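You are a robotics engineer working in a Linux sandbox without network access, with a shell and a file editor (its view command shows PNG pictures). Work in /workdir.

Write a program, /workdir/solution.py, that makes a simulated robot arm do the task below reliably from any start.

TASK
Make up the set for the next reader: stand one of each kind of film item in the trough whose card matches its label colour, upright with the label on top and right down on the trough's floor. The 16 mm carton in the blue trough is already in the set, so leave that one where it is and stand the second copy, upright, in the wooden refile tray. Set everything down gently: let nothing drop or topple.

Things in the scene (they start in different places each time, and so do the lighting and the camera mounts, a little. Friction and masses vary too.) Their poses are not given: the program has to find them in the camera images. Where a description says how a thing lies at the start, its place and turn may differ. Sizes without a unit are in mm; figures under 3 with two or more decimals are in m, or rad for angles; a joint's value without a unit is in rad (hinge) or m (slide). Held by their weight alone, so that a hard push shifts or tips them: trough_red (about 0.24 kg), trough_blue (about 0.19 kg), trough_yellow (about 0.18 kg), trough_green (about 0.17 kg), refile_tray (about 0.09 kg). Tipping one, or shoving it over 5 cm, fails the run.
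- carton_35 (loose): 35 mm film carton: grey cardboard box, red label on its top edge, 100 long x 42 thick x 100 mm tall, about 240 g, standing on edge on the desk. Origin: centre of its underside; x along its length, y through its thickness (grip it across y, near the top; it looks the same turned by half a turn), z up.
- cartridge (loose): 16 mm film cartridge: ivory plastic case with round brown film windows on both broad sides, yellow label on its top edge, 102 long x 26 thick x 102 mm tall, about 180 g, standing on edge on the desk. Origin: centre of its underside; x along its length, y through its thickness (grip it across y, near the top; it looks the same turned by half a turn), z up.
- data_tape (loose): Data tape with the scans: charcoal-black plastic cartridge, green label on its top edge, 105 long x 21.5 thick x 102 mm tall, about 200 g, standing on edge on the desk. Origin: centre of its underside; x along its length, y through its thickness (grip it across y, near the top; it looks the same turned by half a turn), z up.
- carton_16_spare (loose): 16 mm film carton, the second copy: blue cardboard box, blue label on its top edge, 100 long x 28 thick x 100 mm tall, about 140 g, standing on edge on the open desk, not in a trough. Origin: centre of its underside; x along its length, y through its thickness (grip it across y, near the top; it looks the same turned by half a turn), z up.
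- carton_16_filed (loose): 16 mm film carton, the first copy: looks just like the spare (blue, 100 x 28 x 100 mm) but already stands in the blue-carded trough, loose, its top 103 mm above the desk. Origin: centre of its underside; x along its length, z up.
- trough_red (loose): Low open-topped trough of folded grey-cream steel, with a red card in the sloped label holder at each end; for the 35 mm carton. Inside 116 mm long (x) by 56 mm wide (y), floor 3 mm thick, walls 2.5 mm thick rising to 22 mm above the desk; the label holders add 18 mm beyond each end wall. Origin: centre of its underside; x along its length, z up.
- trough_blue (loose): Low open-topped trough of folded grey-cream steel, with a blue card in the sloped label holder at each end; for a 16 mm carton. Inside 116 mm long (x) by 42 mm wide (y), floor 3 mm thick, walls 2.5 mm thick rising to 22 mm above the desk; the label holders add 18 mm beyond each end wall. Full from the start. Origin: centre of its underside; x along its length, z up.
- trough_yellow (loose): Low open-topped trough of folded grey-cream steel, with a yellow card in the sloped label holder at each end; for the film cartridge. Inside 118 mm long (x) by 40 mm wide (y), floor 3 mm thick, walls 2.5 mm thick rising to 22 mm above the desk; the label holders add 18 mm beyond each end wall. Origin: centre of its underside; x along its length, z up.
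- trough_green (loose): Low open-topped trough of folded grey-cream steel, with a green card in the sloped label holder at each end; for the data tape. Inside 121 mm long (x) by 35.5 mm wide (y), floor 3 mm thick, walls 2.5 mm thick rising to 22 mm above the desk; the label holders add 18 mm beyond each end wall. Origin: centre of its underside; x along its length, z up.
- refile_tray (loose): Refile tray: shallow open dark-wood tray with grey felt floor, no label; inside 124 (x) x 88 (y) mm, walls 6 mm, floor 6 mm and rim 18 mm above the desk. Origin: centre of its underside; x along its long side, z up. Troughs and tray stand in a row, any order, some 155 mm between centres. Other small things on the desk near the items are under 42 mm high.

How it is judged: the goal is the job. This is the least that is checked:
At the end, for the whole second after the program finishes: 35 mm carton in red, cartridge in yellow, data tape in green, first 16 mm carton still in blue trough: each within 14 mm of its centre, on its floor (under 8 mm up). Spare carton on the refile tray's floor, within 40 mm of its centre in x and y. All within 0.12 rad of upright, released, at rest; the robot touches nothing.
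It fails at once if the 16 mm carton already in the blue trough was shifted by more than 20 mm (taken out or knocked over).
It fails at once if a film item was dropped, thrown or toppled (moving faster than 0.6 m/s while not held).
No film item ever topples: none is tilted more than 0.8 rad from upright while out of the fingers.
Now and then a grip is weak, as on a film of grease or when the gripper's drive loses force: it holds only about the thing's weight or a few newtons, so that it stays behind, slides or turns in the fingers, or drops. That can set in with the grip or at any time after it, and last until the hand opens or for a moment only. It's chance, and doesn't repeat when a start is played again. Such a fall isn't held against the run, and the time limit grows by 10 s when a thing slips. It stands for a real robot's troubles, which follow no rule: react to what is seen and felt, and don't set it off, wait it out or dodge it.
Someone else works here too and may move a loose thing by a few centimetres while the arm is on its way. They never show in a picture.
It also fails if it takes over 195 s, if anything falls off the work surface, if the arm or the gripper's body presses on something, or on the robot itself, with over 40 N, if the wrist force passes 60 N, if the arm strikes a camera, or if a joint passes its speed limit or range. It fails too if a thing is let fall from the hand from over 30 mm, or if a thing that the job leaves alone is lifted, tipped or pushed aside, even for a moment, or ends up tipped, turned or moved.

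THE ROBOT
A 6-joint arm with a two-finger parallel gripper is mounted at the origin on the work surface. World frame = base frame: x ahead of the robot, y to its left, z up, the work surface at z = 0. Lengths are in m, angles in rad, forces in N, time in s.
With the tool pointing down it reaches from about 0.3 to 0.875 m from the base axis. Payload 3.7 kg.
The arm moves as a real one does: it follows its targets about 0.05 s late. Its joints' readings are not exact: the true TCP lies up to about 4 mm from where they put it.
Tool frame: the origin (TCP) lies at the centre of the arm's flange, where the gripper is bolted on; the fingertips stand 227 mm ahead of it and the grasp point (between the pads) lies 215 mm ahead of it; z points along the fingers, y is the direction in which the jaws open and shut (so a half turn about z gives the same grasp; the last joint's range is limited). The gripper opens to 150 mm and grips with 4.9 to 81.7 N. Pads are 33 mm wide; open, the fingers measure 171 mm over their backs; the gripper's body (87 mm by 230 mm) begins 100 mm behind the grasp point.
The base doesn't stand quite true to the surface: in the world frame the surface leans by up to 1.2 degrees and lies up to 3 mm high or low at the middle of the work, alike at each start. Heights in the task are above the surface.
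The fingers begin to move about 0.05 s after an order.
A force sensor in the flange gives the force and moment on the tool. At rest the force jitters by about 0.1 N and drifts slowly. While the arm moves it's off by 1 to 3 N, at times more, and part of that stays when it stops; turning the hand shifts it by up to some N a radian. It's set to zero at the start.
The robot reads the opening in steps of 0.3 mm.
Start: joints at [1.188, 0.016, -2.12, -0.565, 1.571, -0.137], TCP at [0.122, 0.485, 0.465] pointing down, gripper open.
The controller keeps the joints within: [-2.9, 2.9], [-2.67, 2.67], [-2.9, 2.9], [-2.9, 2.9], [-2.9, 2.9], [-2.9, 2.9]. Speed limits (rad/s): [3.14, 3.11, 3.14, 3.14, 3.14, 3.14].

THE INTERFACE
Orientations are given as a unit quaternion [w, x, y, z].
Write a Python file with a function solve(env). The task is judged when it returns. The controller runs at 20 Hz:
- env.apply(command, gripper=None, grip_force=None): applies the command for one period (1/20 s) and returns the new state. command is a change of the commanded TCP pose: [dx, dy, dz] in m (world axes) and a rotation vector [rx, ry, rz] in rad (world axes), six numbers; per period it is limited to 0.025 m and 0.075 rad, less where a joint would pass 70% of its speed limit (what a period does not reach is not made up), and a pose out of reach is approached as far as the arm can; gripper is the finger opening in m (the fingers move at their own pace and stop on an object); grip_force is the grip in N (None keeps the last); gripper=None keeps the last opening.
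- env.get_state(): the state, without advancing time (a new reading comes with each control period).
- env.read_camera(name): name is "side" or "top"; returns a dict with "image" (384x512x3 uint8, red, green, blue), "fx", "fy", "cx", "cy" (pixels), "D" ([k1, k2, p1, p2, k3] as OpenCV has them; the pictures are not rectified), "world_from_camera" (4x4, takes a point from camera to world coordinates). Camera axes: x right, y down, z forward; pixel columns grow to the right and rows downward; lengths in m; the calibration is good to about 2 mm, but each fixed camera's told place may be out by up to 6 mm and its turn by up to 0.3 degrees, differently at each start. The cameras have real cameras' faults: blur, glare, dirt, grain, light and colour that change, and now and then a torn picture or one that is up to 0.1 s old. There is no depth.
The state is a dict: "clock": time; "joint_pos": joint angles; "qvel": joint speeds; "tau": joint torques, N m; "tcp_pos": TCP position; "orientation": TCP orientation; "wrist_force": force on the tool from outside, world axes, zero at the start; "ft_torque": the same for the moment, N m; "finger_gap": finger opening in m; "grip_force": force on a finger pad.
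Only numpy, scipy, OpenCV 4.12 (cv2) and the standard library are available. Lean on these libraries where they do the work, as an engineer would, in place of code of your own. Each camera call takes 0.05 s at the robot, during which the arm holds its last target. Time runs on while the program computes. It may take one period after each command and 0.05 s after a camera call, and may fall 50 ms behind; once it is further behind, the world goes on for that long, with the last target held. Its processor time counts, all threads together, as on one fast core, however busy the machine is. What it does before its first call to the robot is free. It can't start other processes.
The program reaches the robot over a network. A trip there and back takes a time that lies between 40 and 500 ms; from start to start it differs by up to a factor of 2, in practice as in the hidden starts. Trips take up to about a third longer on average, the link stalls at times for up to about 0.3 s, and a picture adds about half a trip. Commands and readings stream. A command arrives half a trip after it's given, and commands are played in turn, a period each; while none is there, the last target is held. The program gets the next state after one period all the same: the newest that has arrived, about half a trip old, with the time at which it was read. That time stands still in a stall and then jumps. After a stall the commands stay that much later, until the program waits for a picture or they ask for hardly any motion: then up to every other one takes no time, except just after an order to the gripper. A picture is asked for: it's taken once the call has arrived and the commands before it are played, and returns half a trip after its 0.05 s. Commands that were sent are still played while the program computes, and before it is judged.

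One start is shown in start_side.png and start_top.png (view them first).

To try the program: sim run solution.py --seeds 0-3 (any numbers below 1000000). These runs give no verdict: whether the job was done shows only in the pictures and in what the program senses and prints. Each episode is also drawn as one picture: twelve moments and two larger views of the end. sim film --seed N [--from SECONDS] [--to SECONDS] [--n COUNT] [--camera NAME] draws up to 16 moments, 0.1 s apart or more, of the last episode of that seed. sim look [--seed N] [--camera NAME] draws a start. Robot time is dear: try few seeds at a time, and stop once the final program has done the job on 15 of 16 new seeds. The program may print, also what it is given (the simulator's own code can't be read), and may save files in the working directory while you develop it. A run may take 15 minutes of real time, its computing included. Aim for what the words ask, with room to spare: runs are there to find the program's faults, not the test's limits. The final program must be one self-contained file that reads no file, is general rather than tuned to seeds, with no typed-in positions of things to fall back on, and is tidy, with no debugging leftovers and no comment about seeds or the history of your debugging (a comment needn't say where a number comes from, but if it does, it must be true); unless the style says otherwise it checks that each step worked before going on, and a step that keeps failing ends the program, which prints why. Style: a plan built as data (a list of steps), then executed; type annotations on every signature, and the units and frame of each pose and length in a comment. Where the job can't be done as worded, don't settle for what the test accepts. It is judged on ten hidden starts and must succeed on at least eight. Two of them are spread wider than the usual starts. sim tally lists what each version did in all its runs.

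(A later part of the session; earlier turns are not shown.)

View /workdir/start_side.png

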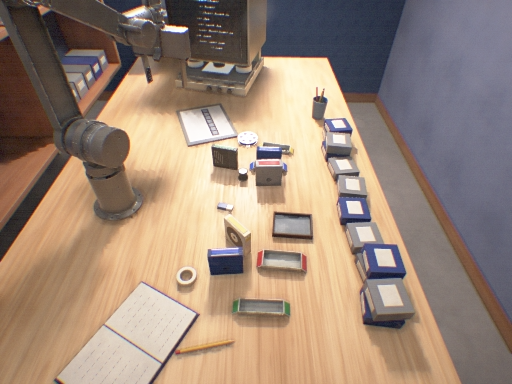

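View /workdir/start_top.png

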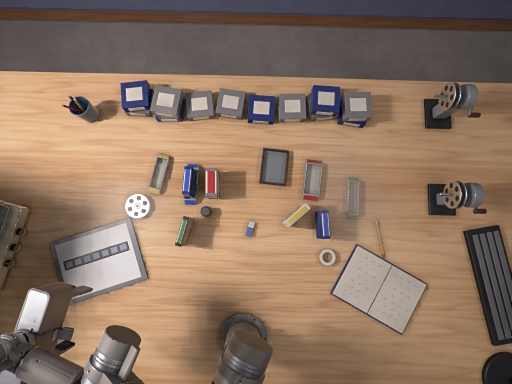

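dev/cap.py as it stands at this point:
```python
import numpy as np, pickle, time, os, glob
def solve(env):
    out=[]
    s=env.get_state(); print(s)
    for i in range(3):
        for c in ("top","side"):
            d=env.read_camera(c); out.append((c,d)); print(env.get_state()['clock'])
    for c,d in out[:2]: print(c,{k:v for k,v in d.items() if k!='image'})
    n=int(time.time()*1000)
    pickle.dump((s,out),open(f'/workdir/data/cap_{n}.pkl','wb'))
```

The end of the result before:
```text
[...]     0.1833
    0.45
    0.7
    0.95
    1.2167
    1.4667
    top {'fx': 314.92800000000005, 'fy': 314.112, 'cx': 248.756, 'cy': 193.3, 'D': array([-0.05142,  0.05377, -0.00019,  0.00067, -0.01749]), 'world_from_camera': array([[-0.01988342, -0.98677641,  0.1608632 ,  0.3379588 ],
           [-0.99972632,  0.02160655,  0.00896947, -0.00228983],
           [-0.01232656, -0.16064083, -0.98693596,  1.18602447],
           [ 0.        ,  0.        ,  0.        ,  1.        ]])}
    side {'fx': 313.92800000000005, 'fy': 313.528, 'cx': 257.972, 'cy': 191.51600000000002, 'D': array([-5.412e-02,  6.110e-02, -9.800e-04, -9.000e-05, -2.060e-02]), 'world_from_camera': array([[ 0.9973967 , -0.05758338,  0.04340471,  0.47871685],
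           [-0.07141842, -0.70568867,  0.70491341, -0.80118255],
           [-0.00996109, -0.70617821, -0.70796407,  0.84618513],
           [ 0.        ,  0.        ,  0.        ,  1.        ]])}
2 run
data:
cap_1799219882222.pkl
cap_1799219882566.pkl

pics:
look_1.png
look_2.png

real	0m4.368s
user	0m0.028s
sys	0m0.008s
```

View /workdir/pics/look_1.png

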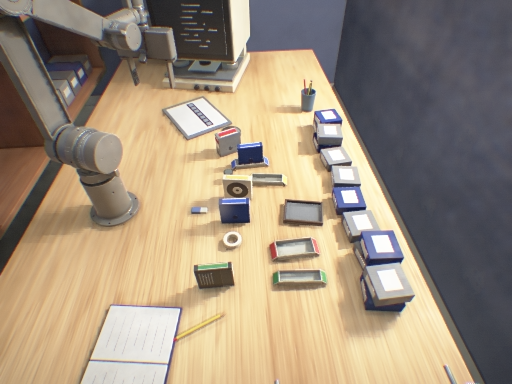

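```bash
cd /workdir; rm data/*; cat > dev/cap.py <<'E'
import numpy as np, pickle, time, os, glob
def solve(env):
    out=[]
    s=env.get_state()
    for i in range(2):
        for c in ("top","side"):
            d=env.read_camera(c); out.append((c,d))
    n=int(time.time()*1000)
    pickle.dump((s,out),open(f'/workdir/data/cap_{n}.pkl','wb'))
    print(n)
E
sim run dev/cap.py --seeds 0-19 > /tmp/o.txt; python3 - <<'E'
import re,os,pickle,cv2,numpy as np
t=open('/tmp/o.txt').read()
for s,n in re.findall(r'seed (\d+):.*?printed:\s+(\d+)',t,re.S): os.rename(f'data/cap_{n}.pkl',f'data/s{s}.pkl')
for k in range(0,20,10):
  ims=[pickle.load(open(f'data/s{s}.pkl','rb'))[1][0][1]['image'][90:290,90:430,::-1] for s in range(k,k+10)]
  ims=[cv2.resize(i,None,fx=2,fy=2,interpolation=cv2.INTER_CUBIC) for i in ims]
  cv2.imwrite(f'/tmp/m{k}.png',np.vstack([np.hstack(ims[i:i+2]) for i in range(0,10,2)]))
E
grep ran /tmp/o.txt
```

View /tmp/m0.png

View /tmp/m10.png

```text
seed 0: ran (2.12 s)
seed 1: ran (2.32 s)
seed 2: ran (2.01 s)
seed 3: ran (2.23 s)
seed 4: ran (2.16 s)
seed 5: ran (2.02 s)
seed 6: ran (2.31 s)
seed 7: ran (2.08 s)
seed 8: ran (2.01 s)
seed 9: ran (2.34 s)
seed 10: ran (2.32 s)
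seed 11: ran (2.13 s)
seed 12: ran (2.2 s)
seed 13: ran (2.36 s)
seed 14: ran (2.18 s)
seed 15: ran (2.15 s)
seed 16: ran (2.18 s)
seed 17: ran (2.36 s)
seed 18: ran (2.07 s)
seed 19: ran (2.04 s)
```

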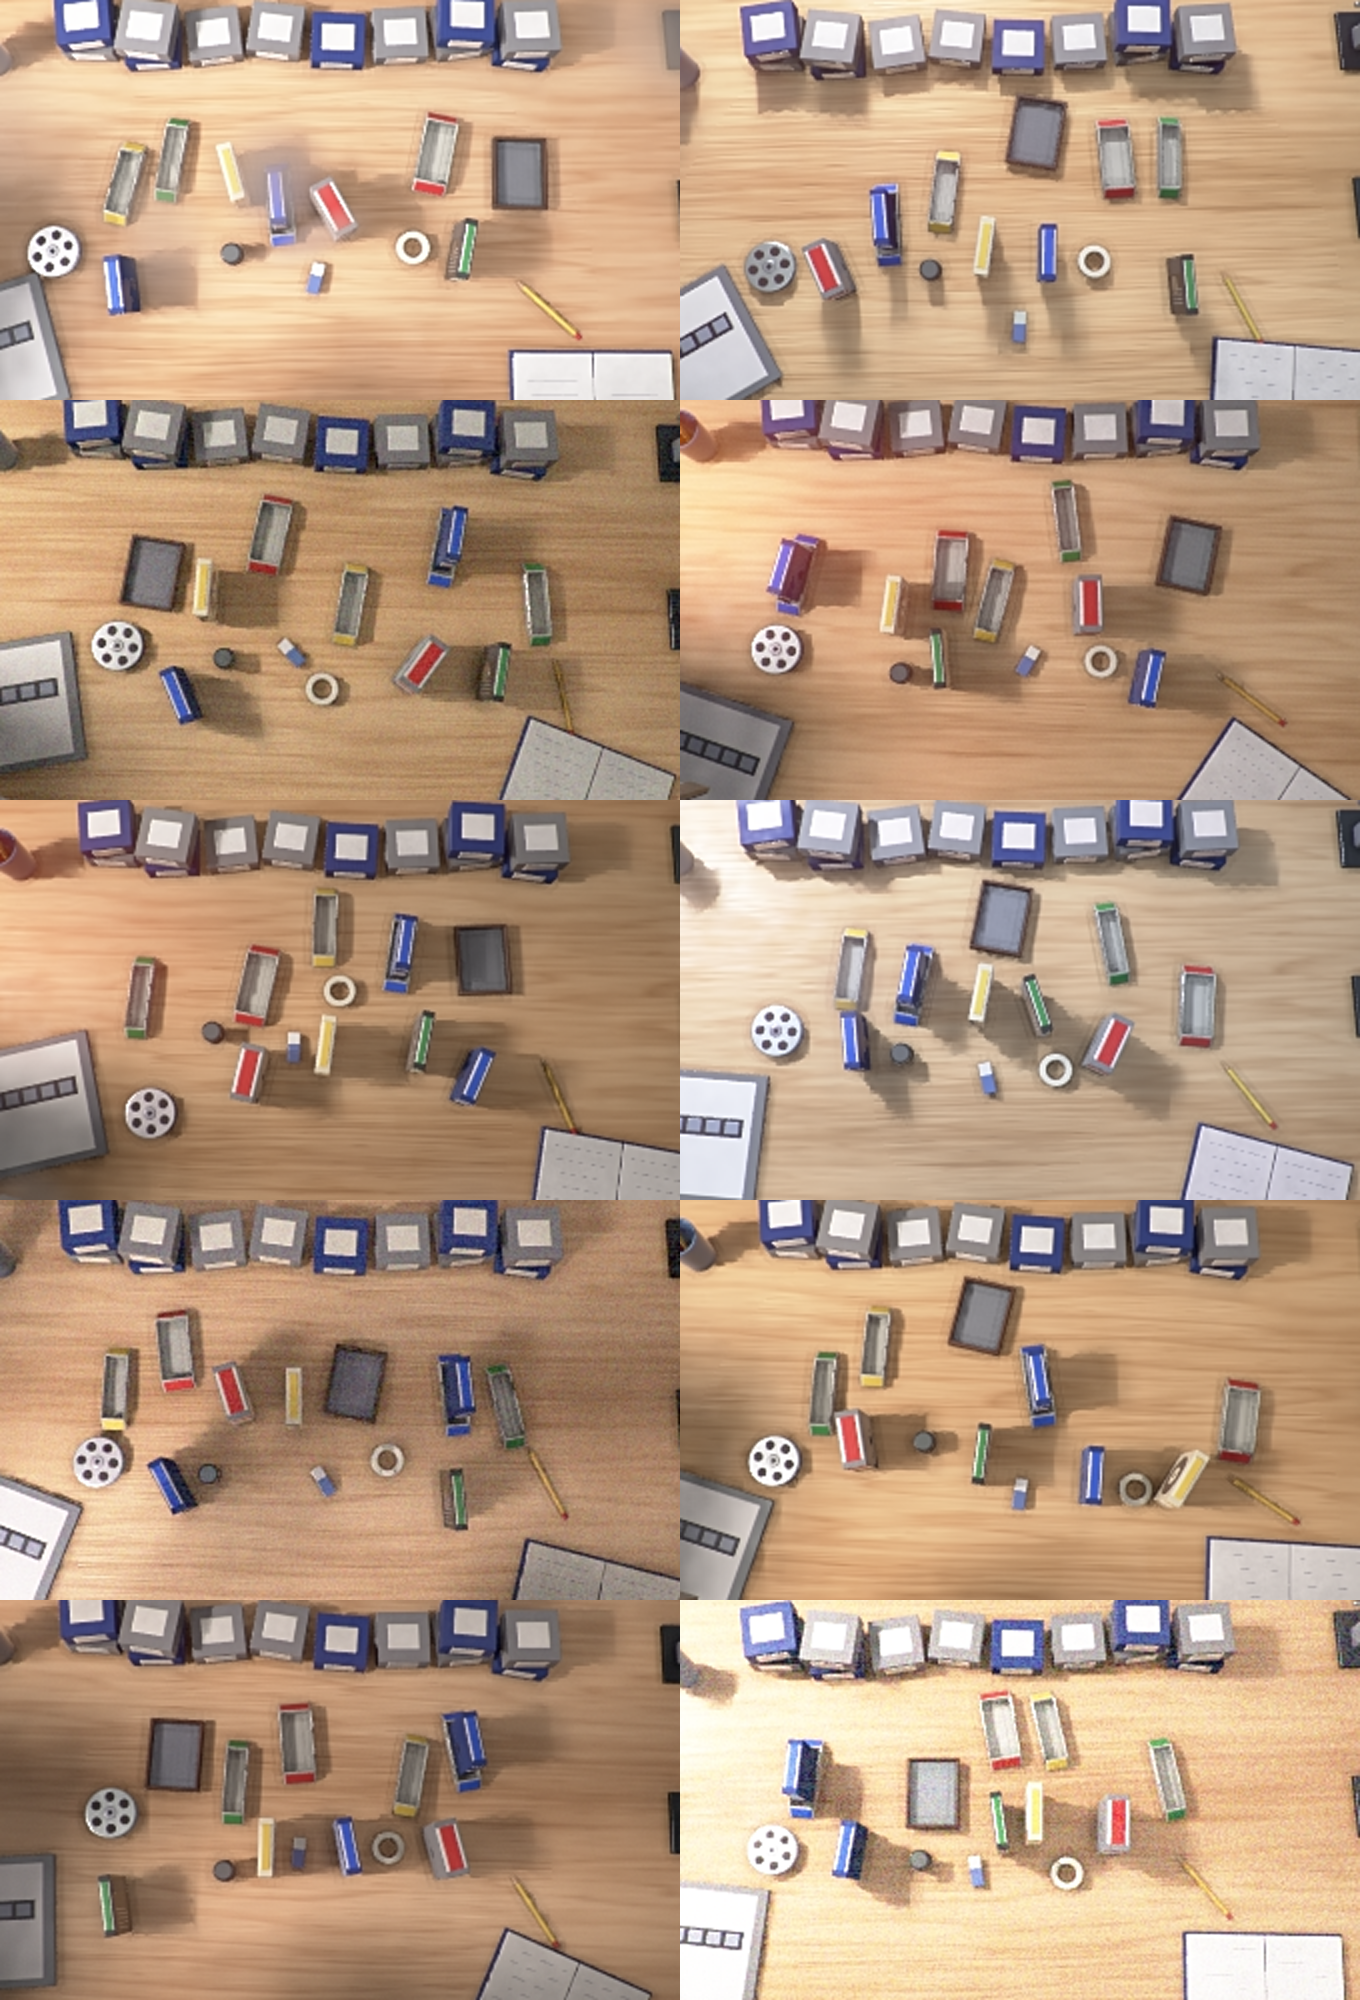

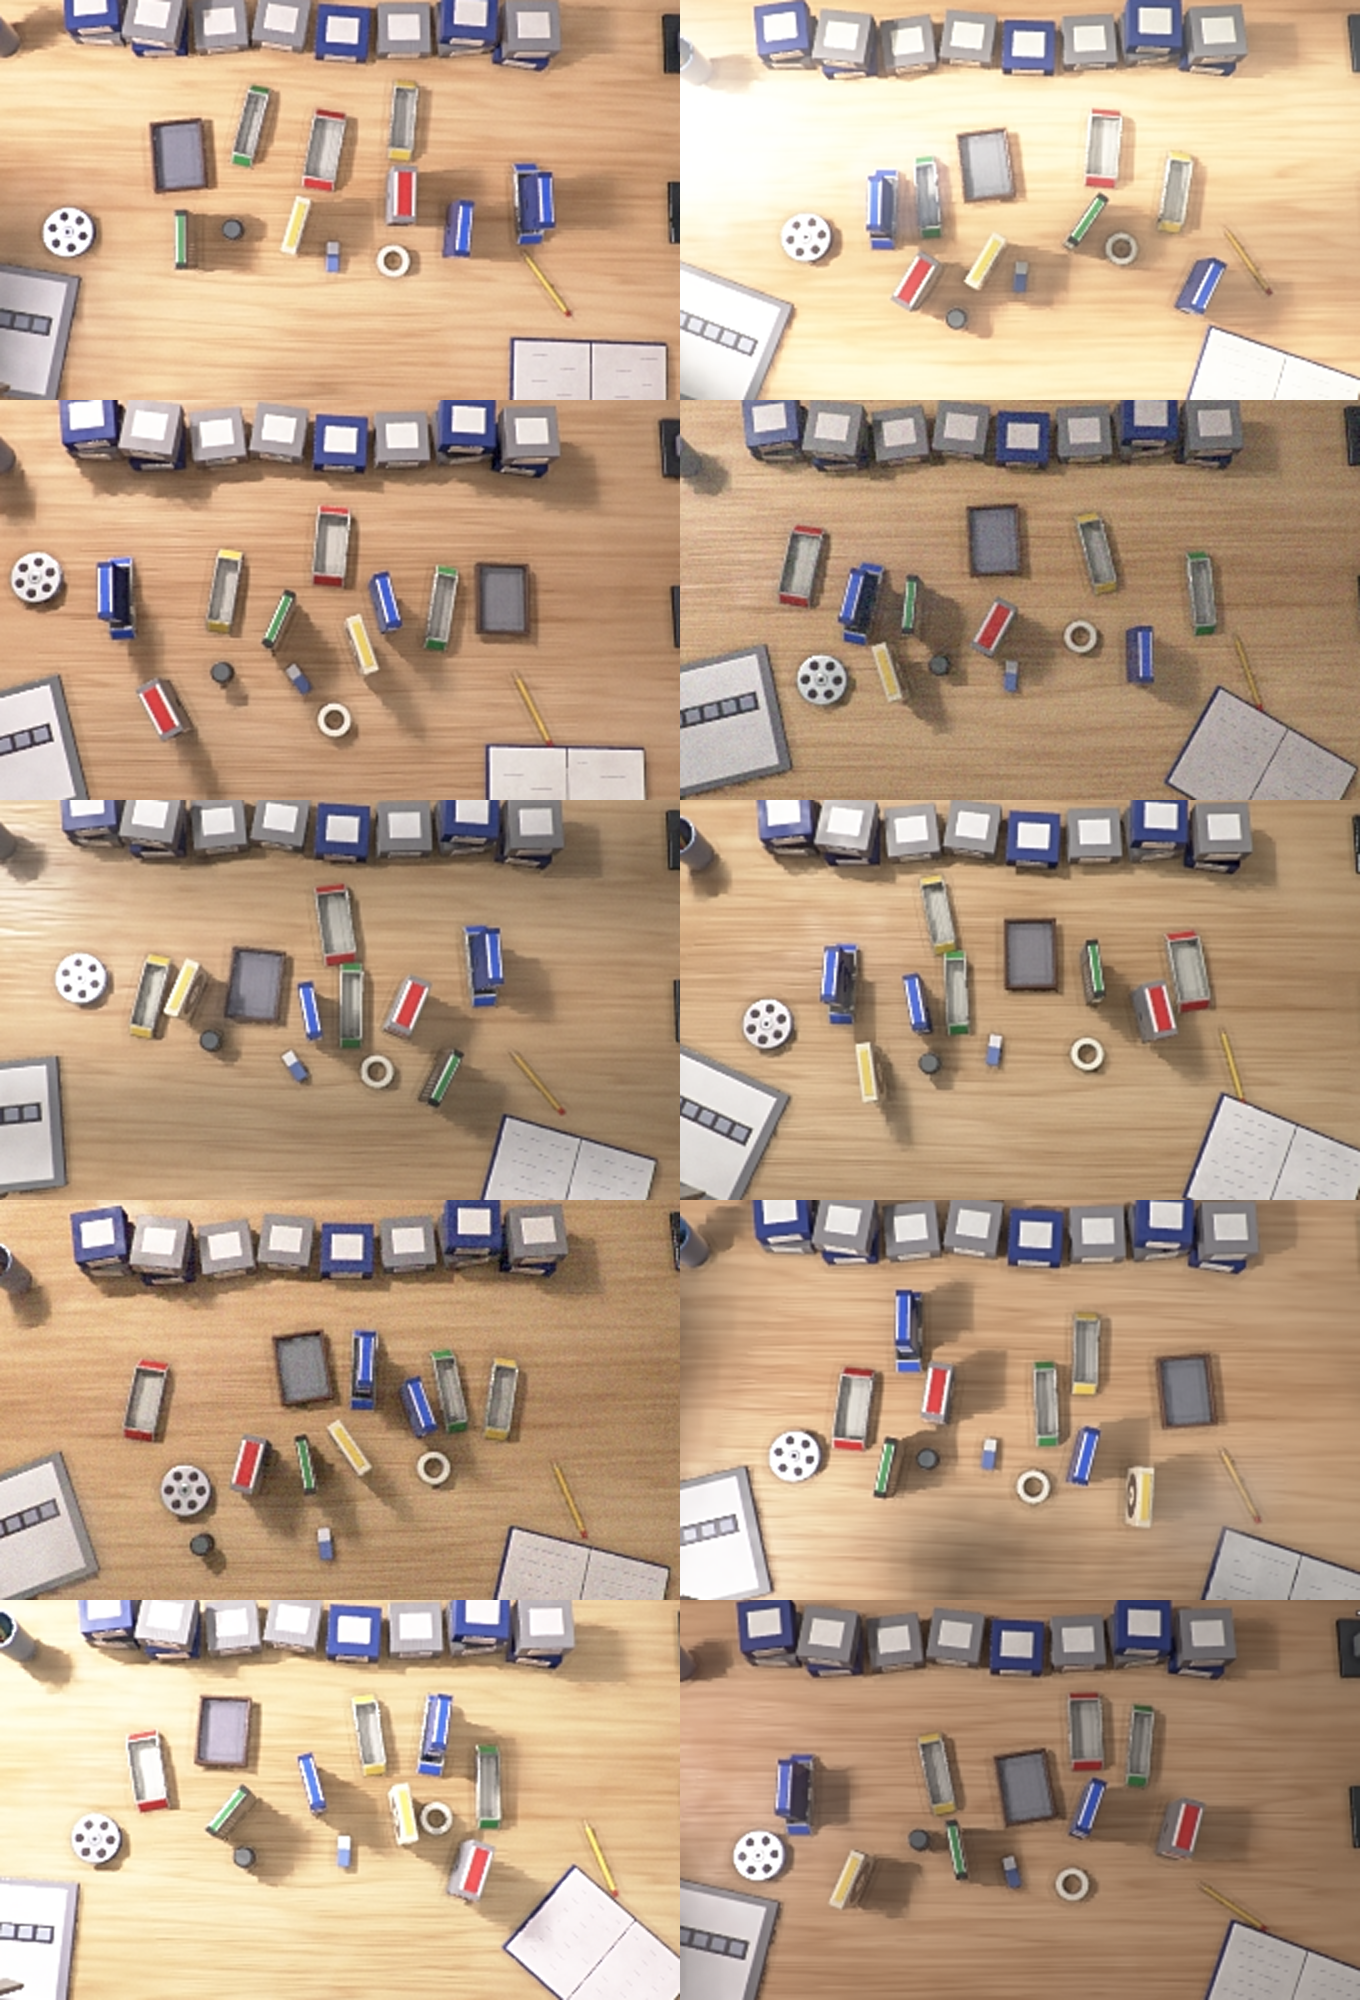

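```bash
cd /workdir; python3 - <<'E'
import pickle,cv2,numpy as np
def im(s,c):
    o=pickle.load(open(f'data/s{s}.pkl','rb'))[1]
    return np.mean([d['image'] for n,d in o if n==c],0).astype(np.uint8)[:,:,::-1]
ims=[cv2.resize(im(s,'side')[110:340,160:360],None,fx=3.4,fy=3.4,interpolation=cv2.INTER_CUBIC) for s in (7,11,12,14)]
cv2.imwrite('/tmp/a.png',np.vstack([np.hstack(ims[:2]),np.hstack(ims[2:])]))
cv2.imwrite('/tmp/b.png',cv2.resize(im(12,'top')[135:265,130:365],None,fx=7,fy=7,interpolation=cv2.INTER_LANCZOS4))
E
```

View /tmp/a.png

View /tmp/b.png

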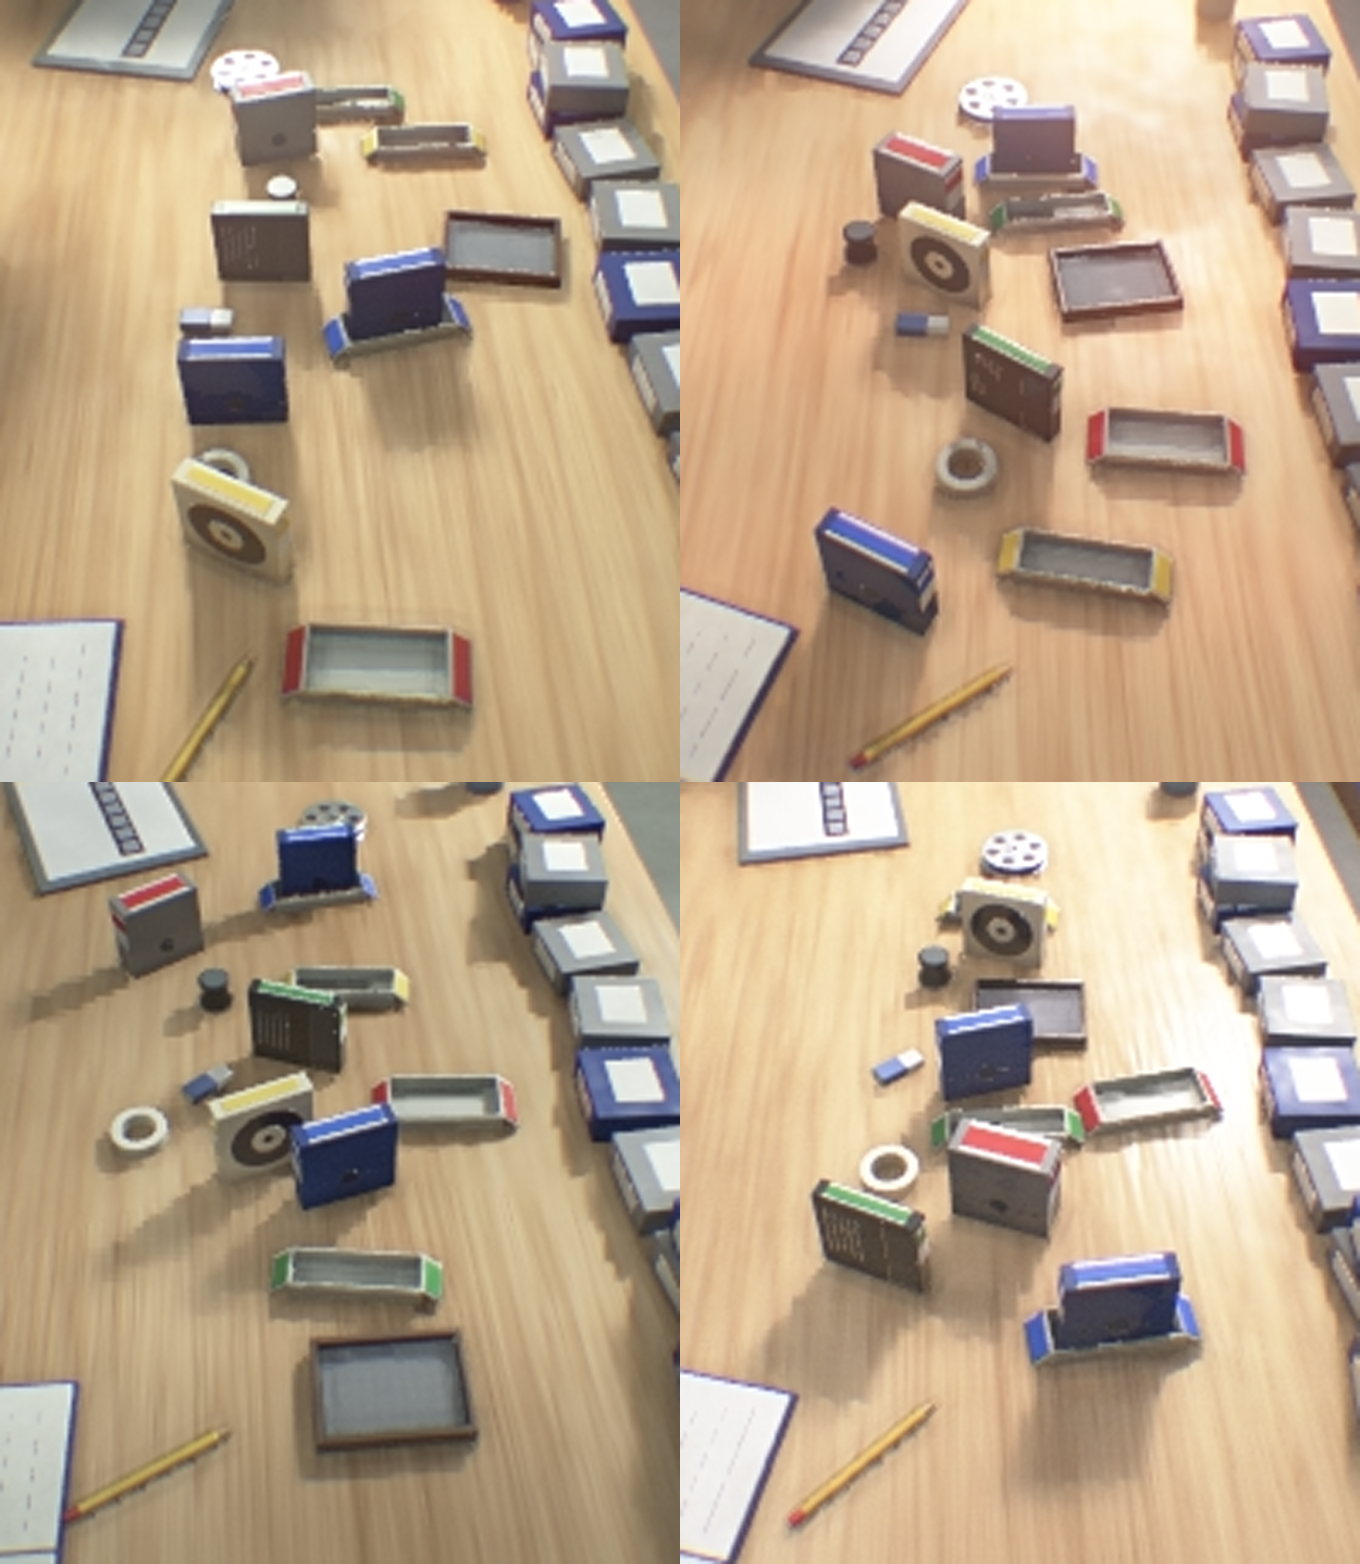

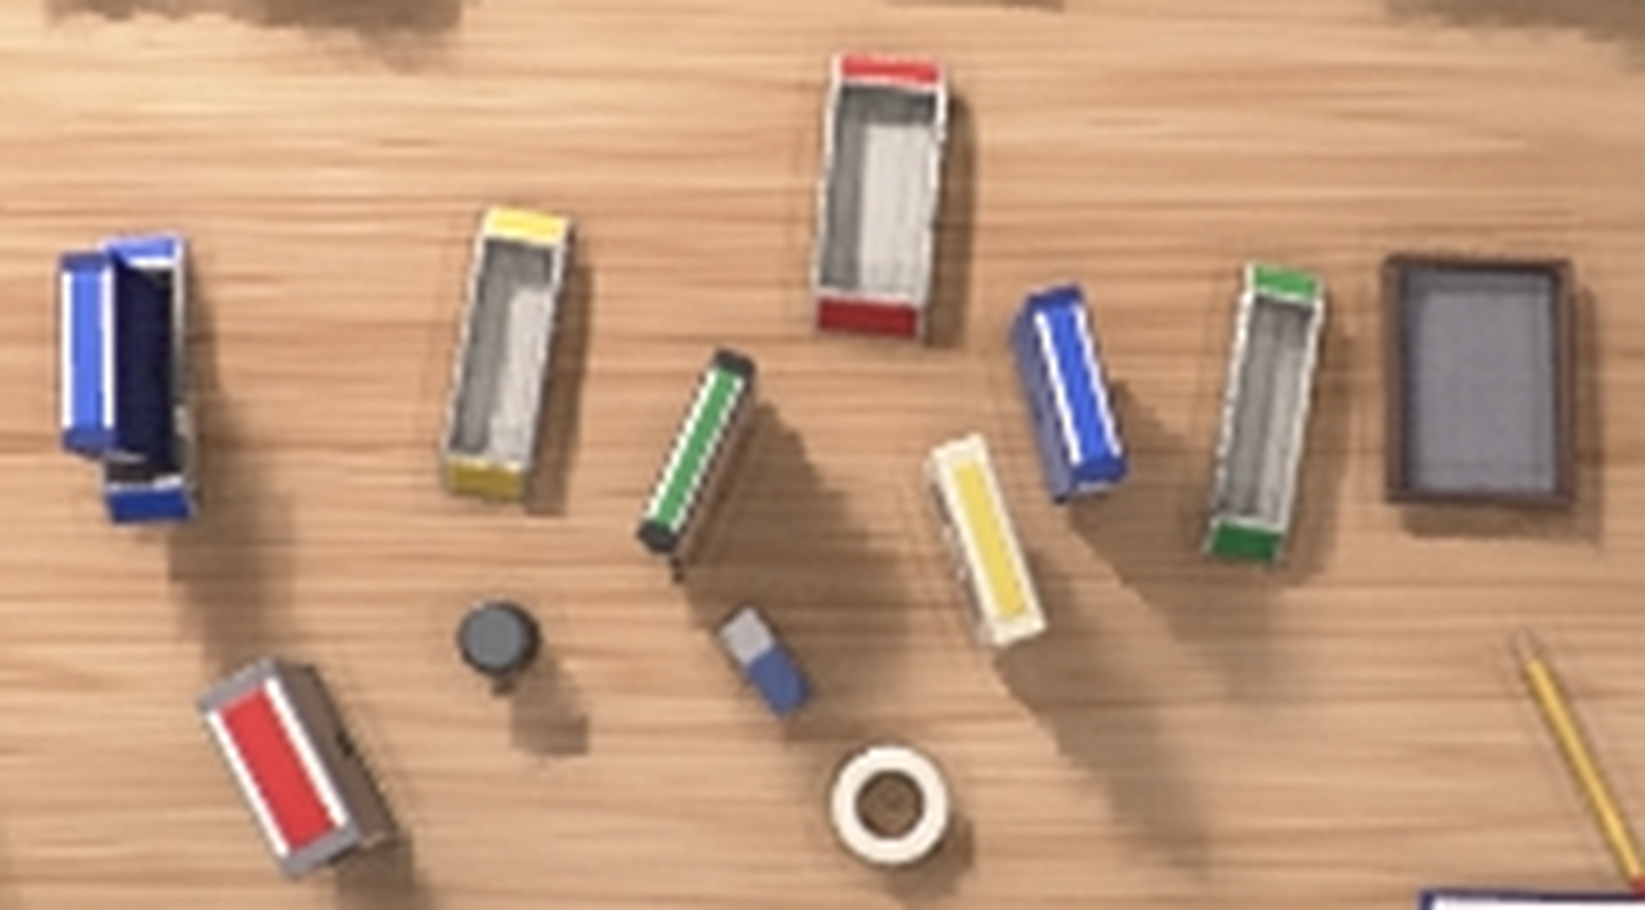

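```bash
cd /workdir; cat > dev/det.py <<'E'
import pickle,cv2,numpy as np,time
from scipy.spatial.transform import Rotation as Rot
C={'red':(.85,.25,.35),'yellow':(1.0,1.1,.65),'green':(.3,.8,.6),'blue':(.2,.45,1.55)}
WHITE=(1.1,1.35,1.8);STEEL=(.7,.9,1.15)
ITEMS={'c35':(.1,.042,.1,'red',(.6,.72,1.)),'cart':(.102,.026,.102,'yellow',(1.05,1.3,1.55)),'tape':(.105,.0215,.102,'green',(.27,.35,.48)),'c16':(.1,.028,.1,'blue',(.17,.28,.95))}
TR={'red':(.116,.056),'blue':(.116,.042),'yellow':(.118,.04),'green':(.121,.0355)}
RES=.003;X0,X1,Y0,Y1=.25,.86,-.55,.55
def proj(d,P):
    T=np.linalg.inv(d['world_from_camera']);K=np.array([[d['fx'],0,d['cx']],[0,d['fy'],d['cy']],[0,0,1]])
    return cv2.projectPoints(P.reshape(-1,3),cv2.Rodrigues(T[:3,:3])[0],T[:3,3],K,d['D'])[0].reshape(P.shape[:-1]+(2,))
def feat(r):
    L=r.mean(-1)
    return np.dstack([L*.6,r[...,0]-r[...,1],(r[...,0]+r[...,1])/2*.7-r[...,2]*.7]).astype(np.float32)
def rects(n):
    if n in ITEMS:
        L,T,H,c,b=ITEMS[n]; return H,[(0,L,T,b),(0,.78*L,.88*T,WHITE),(0,.78*L,.56*T,C[c])]
    if n=='tray': return .015,[(0,.136,.1,(.33,.3,.36)),(0,.124,.088,(.5,.65,.95))]
    L,W=TR[n]; return .018,[(0,L+.005,W+.005,(.95,1.15,1.45)),(0,L,W,STEEL),(L/2+.0115,.016,W,C[n]),(-L/2-.0115,.016,W,C[n])]
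def tmpl(n,yaw):
    H,rs=rects(n);L=max(abs(r[0])*2+r[1] for r in rs)+.014;W=rs[0][2]+.014
    c,s=np.cos(yaw),np.sin(yaw);hx=int((abs(c)*L+abs(s)*W)/2/RES)+1;hy=int((abs(s)*L+abs(c)*W)/2/RES)+1
    gx,gy=np.meshgrid(np.arange(-hx,hx+1)*RES,np.arange(-hy,hy+1)*RES);u=c*gx+s*gy;v=-s*gx+c*gy
    cov=lambda x,l,w:(np.clip((l/2-abs(u-x))/.005+.5,0,1)*np.clip((w/2-abs(v))/.005+.5,0,1))
    t=np.ones(u.shape+(3,))*.9
    for x,l,w,col in rs: a=cov(x,l,w)[...,None];t=t*(1-a)+a*np.array(col)
    return feat(t),cov(0,L,W).astype(np.float32)
def detect(d,img,names):
    sm=cv2.resize(img.astype(np.uint8),None,fx=.25,fy=.25,interpolation=cv2.INTER_AREA)
    bg=cv2.resize(cv2.GaussianBlur(cv2.medianBlur(sm,21).astype(np.float32),(0,0),2),img.shape[1::-1])
    F=feat(img/(bg+1));out={}
    gx,gy=np.meshgrid(np.arange(X0,X1,RES),np.arange(Y0,Y1,RES))
    for n in names:
        H,_=rects(n);uv=proj(d,np.dstack([gx,gy,gx*0+H])).astype(np.float32);R=cv2.remap(F,uv,None,cv2.INTER_LINEAR)
        best=np.full(gx.shape,-1.);by=best*0
        for yaw in np.arange(-15,16)*.1:
            t,m=tmpl(n,yaw);hy,hx=m.shape[0]//2,m.shape[1]//2
            m=m/m.sum();t=t-(t*m[...,None]).sum((0,1));tn=np.sqrt((t*t*m[...,None]).sum())
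            num=sum(cv2.filter2D(R[...,k],-1,t[...,k]*m) for k in range(3))
            var=cv2.filter2D((R*R).sum(-1),-1,m)-(cv2.filter2D(R,-1,m)**2).sum(-1)
            sc=num/tn/np.sqrt(np.maximum(var,0)+(.25*tn)**2)
            by[sc>best]=yaw;best=np.maximum(best,sc)
        c=[]
        for k in range(4):
            i=np.unravel_index(best.argmax(),best.shape);c.append((best[i],gx[i],gy[i],by[i]));best[np.hypot(gx-gx[i],gy-gy[i])<.04]=-1
        out[n]=c
    return out
def load(s,c):
    o=pickle.load(open(f'/workdir/data/s{s}.pkl','rb'))[1];ds=[d for n,d in o if n==c]
    return ds[0],np.mean([d['image'] for d in ds],0).astype(np.float32)
if __name__=='__main__':
  res={};ims=[]
  for s in range(20):
    d,img=load(s,'top');t=time.time();o=detect(d,img,list(ITEMS)+list(TR)+['tray']);res[s]=o
    print(s,round(time.time()-t,1),' '.join(f"{n}:{c[0][0]:.2f}/{c[1][0]:.2f}"+(f'/{c[2][0]:.2f}' if n=='c16' else '') for n,c in o.items()))
    v=cv2.resize(img.astype(np.uint8),None,fx=2,fy=2)
    for n,c in o.items():
        for k in range(2 if n=='c16' else 1):
            u=proj(d,np.array([[c[k][1],c[k][2],rects(n)[0]]]))[0]*2;cv2.putText(v,n,(int(u[0]),int(u[1])),0,.5,(0,0,0),2);cv2.circle(v,(int(u[0]),int(u[1])),3,(255,0,255),-1)
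    ims.append(v[230:560,220:840,::-1])
  pickle.dump(res,open('/tmp/det.pkl','wb'))
  cv2.imwrite('/tmp/a.png',np.vstack([np.hstack(ims[i:i+3]) for i in range(0,18,3)]))
E
python3 dev/det.py
```

View /tmp/a.png

```text
0 7.3 c35:0.85/0.53 cart:0.69/0.33 tape:0.78/0.44 c16:0.80/0.68/0.47 red:0.80/0.58 blue:0.40/0.40 yellow:0.70/0.59 green:0.59/0.34 tray:0.80/0.50
1 7.6 c35:0.88/0.47 cart:0.69/0.34 tape:0.72/0.42 c16:0.85/0.75/0.48 red:0.75/0.56 blue:0.42/0.36 yellow:0.62/0.55 green:0.65/0.40 tray:0.75/0.50
2 8.1 c35:0.86/0.46 cart:0.71/0.32 tape:0.73/0.43 c16:0.82/0.77/0.52 red:0.75/0.53 blue:0.50/0.44 yellow:0.74/0.60 green:0.56/0.37 tray:0.76/0.50
3 7.9 c35:0.87/0.49 cart:0.69/0.35 tape:0.74/0.43 c16:0.83/0.75/0.48 red:0.73/0.57 blue:0.35/0.35 yellow:0.70/0.64 green:0.58/0.39 tray:0.79/0.49
4 8.0 c35:0.89/0.48 cart:0.69/0.37 tape:0.75/0.43 c16:0.80/0.78/0.47 red:0.77/0.55 blue:0.49/0.40 yellow:0.66/0.64 green:0.50/0.41 tray:0.77/0.51
5 7.9 c35:0.85/0.50 cart:0.65/0.32 tape:0.77/0.41 c16:0.80/0.73/0.49 red:0.82/0.57 blue:0.45/0.34 yellow:0.54/0.53 green:0.66/0.33 tray:0.75/0.53
6 8.0 c35:0.90/0.49 cart:0.77/0.34 tape:0.76/0.43 c16:0.75/0.72/0.48 red:0.73/0.54 blue:0.43/0.38 yellow:0.60/0.57 green:0.72/0.35 tray:0.82/0.48
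7 7.9 c35:0.88/0.45 cart:0.67/0.37 tape:0.76/0.42 c16:0.82/0.78/0.49 red:0.80/0.60 blue:0.49/0.46 yellow:0.63/0.62 green:0.62/0.43 tray:0.81/0.55
8 7.9 c35:0.88/0.48 cart:0.77/0.36 tape:0.72/0.43 c16:0.83/0.74/0.47 red:0.79/0.59 blue:0.41/0.39 yellow:0.74/0.59 green:0.66/0.37 tray:0.80/0.50
9 8.1 c35:0.88/0.55 cart:0.70/0.35 tape:0.77/0.43 c16:0.70/0.53/0.52 red:0.77/0.59 blue:0.36/0.35 yellow:0.71/0.53 green:0.70/0.37 tray:0.74/0.61
10 8.0 c35:0.86/0.50 cart:0.72/0.33 tape:0.71/0.44 c16:0.82/0.76/0.50 red:0.79/0.55 blue:0.38/0.38 yellow:0.75/0.65 green:0.67/0.40 tray:0.78/0.53
11 7.9 c35:0.85/0.55 cart:0.63/0.31 tape:0.77/0.44 c16:0.75/0.51/0.49 red:0.75/0.53 blue:0.42/0.39 yellow:0.70/0.64 green:0.60/0.35 tray:0.75/0.46
12 7.6 c35:0.89/0.49 cart:0.77/0.34 tape:0.79/0.43 c16:0.82/0.77/0.47 red:0.74/0.59 blue:0.33/0.33 yellow:0.64/0.62 green:0.70/0.44 tray:0.75/0.48
13 7.7 c35:0.89/0.44 cart:0.70/0.34 tape:0.75/0.43 c16:0.81/0.75/0.47 red:0.72/0.60 blue:0.39/0.35 yellow:0.75/0.63 green:0.70/0.38 tray:0.80/0.49
14 8.0 c35:0.88/0.48 cart:0.66/0.33 tape:0.76/0.47 c16:0.87/0.74/0.48 red:0.77/0.53 blue:0.38/0.36 yellow:0.61/0.58 green:0.61/0.37 tray:0.68/0.49
15 7.7 c35:0.89/0.48 cart:0.73/0.35 tape:0.74/0.43 c16:0.83/0.80/0.49 red:0.80/0.58 blue:0.37/0.35 yellow:0.62/0.57 green:0.66/0.38 tray:0.77/0.50
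16 7.6 c35:0.87/0.49 cart:0.77/0.36 tape:0.74/0.43 c16:0.83/0.79/0.52 red:0.73/0.63 blue:0.45/0.38 yellow:0.74/0.62 green:0.63/0.42 tray:0.75/0.46
17 7.7 c35:0.88/0.43 cart:0.64/0.31 tape:0.75/0.45 c16:0.86/0.83/0.48 red:0.76/0.57 blue:0.48/0.42 yellow:0.76/0.63 green:0.72/0.37 tray:0.80/0.48
18 7.6 c35:0.87/0.57 cart:0.63/0.33 tape:0.67/0.49 c16:0.83/0.71/0.57 red:0.69/0.52 blue:0.54/0.41 yellow:0.67/0.55 green:0.68/0.38 tray:0.68/0.47
19 7.5 c35:0.89/0.52 cart:0.70/0.33 tape:0.79/0.45 c16:0.84/0.76/0.47 red:0.81/0.60 blue:0.34/0.34 yellow:0.73/0.60 green:0.73/0.41 tray:0.78/0.51
```

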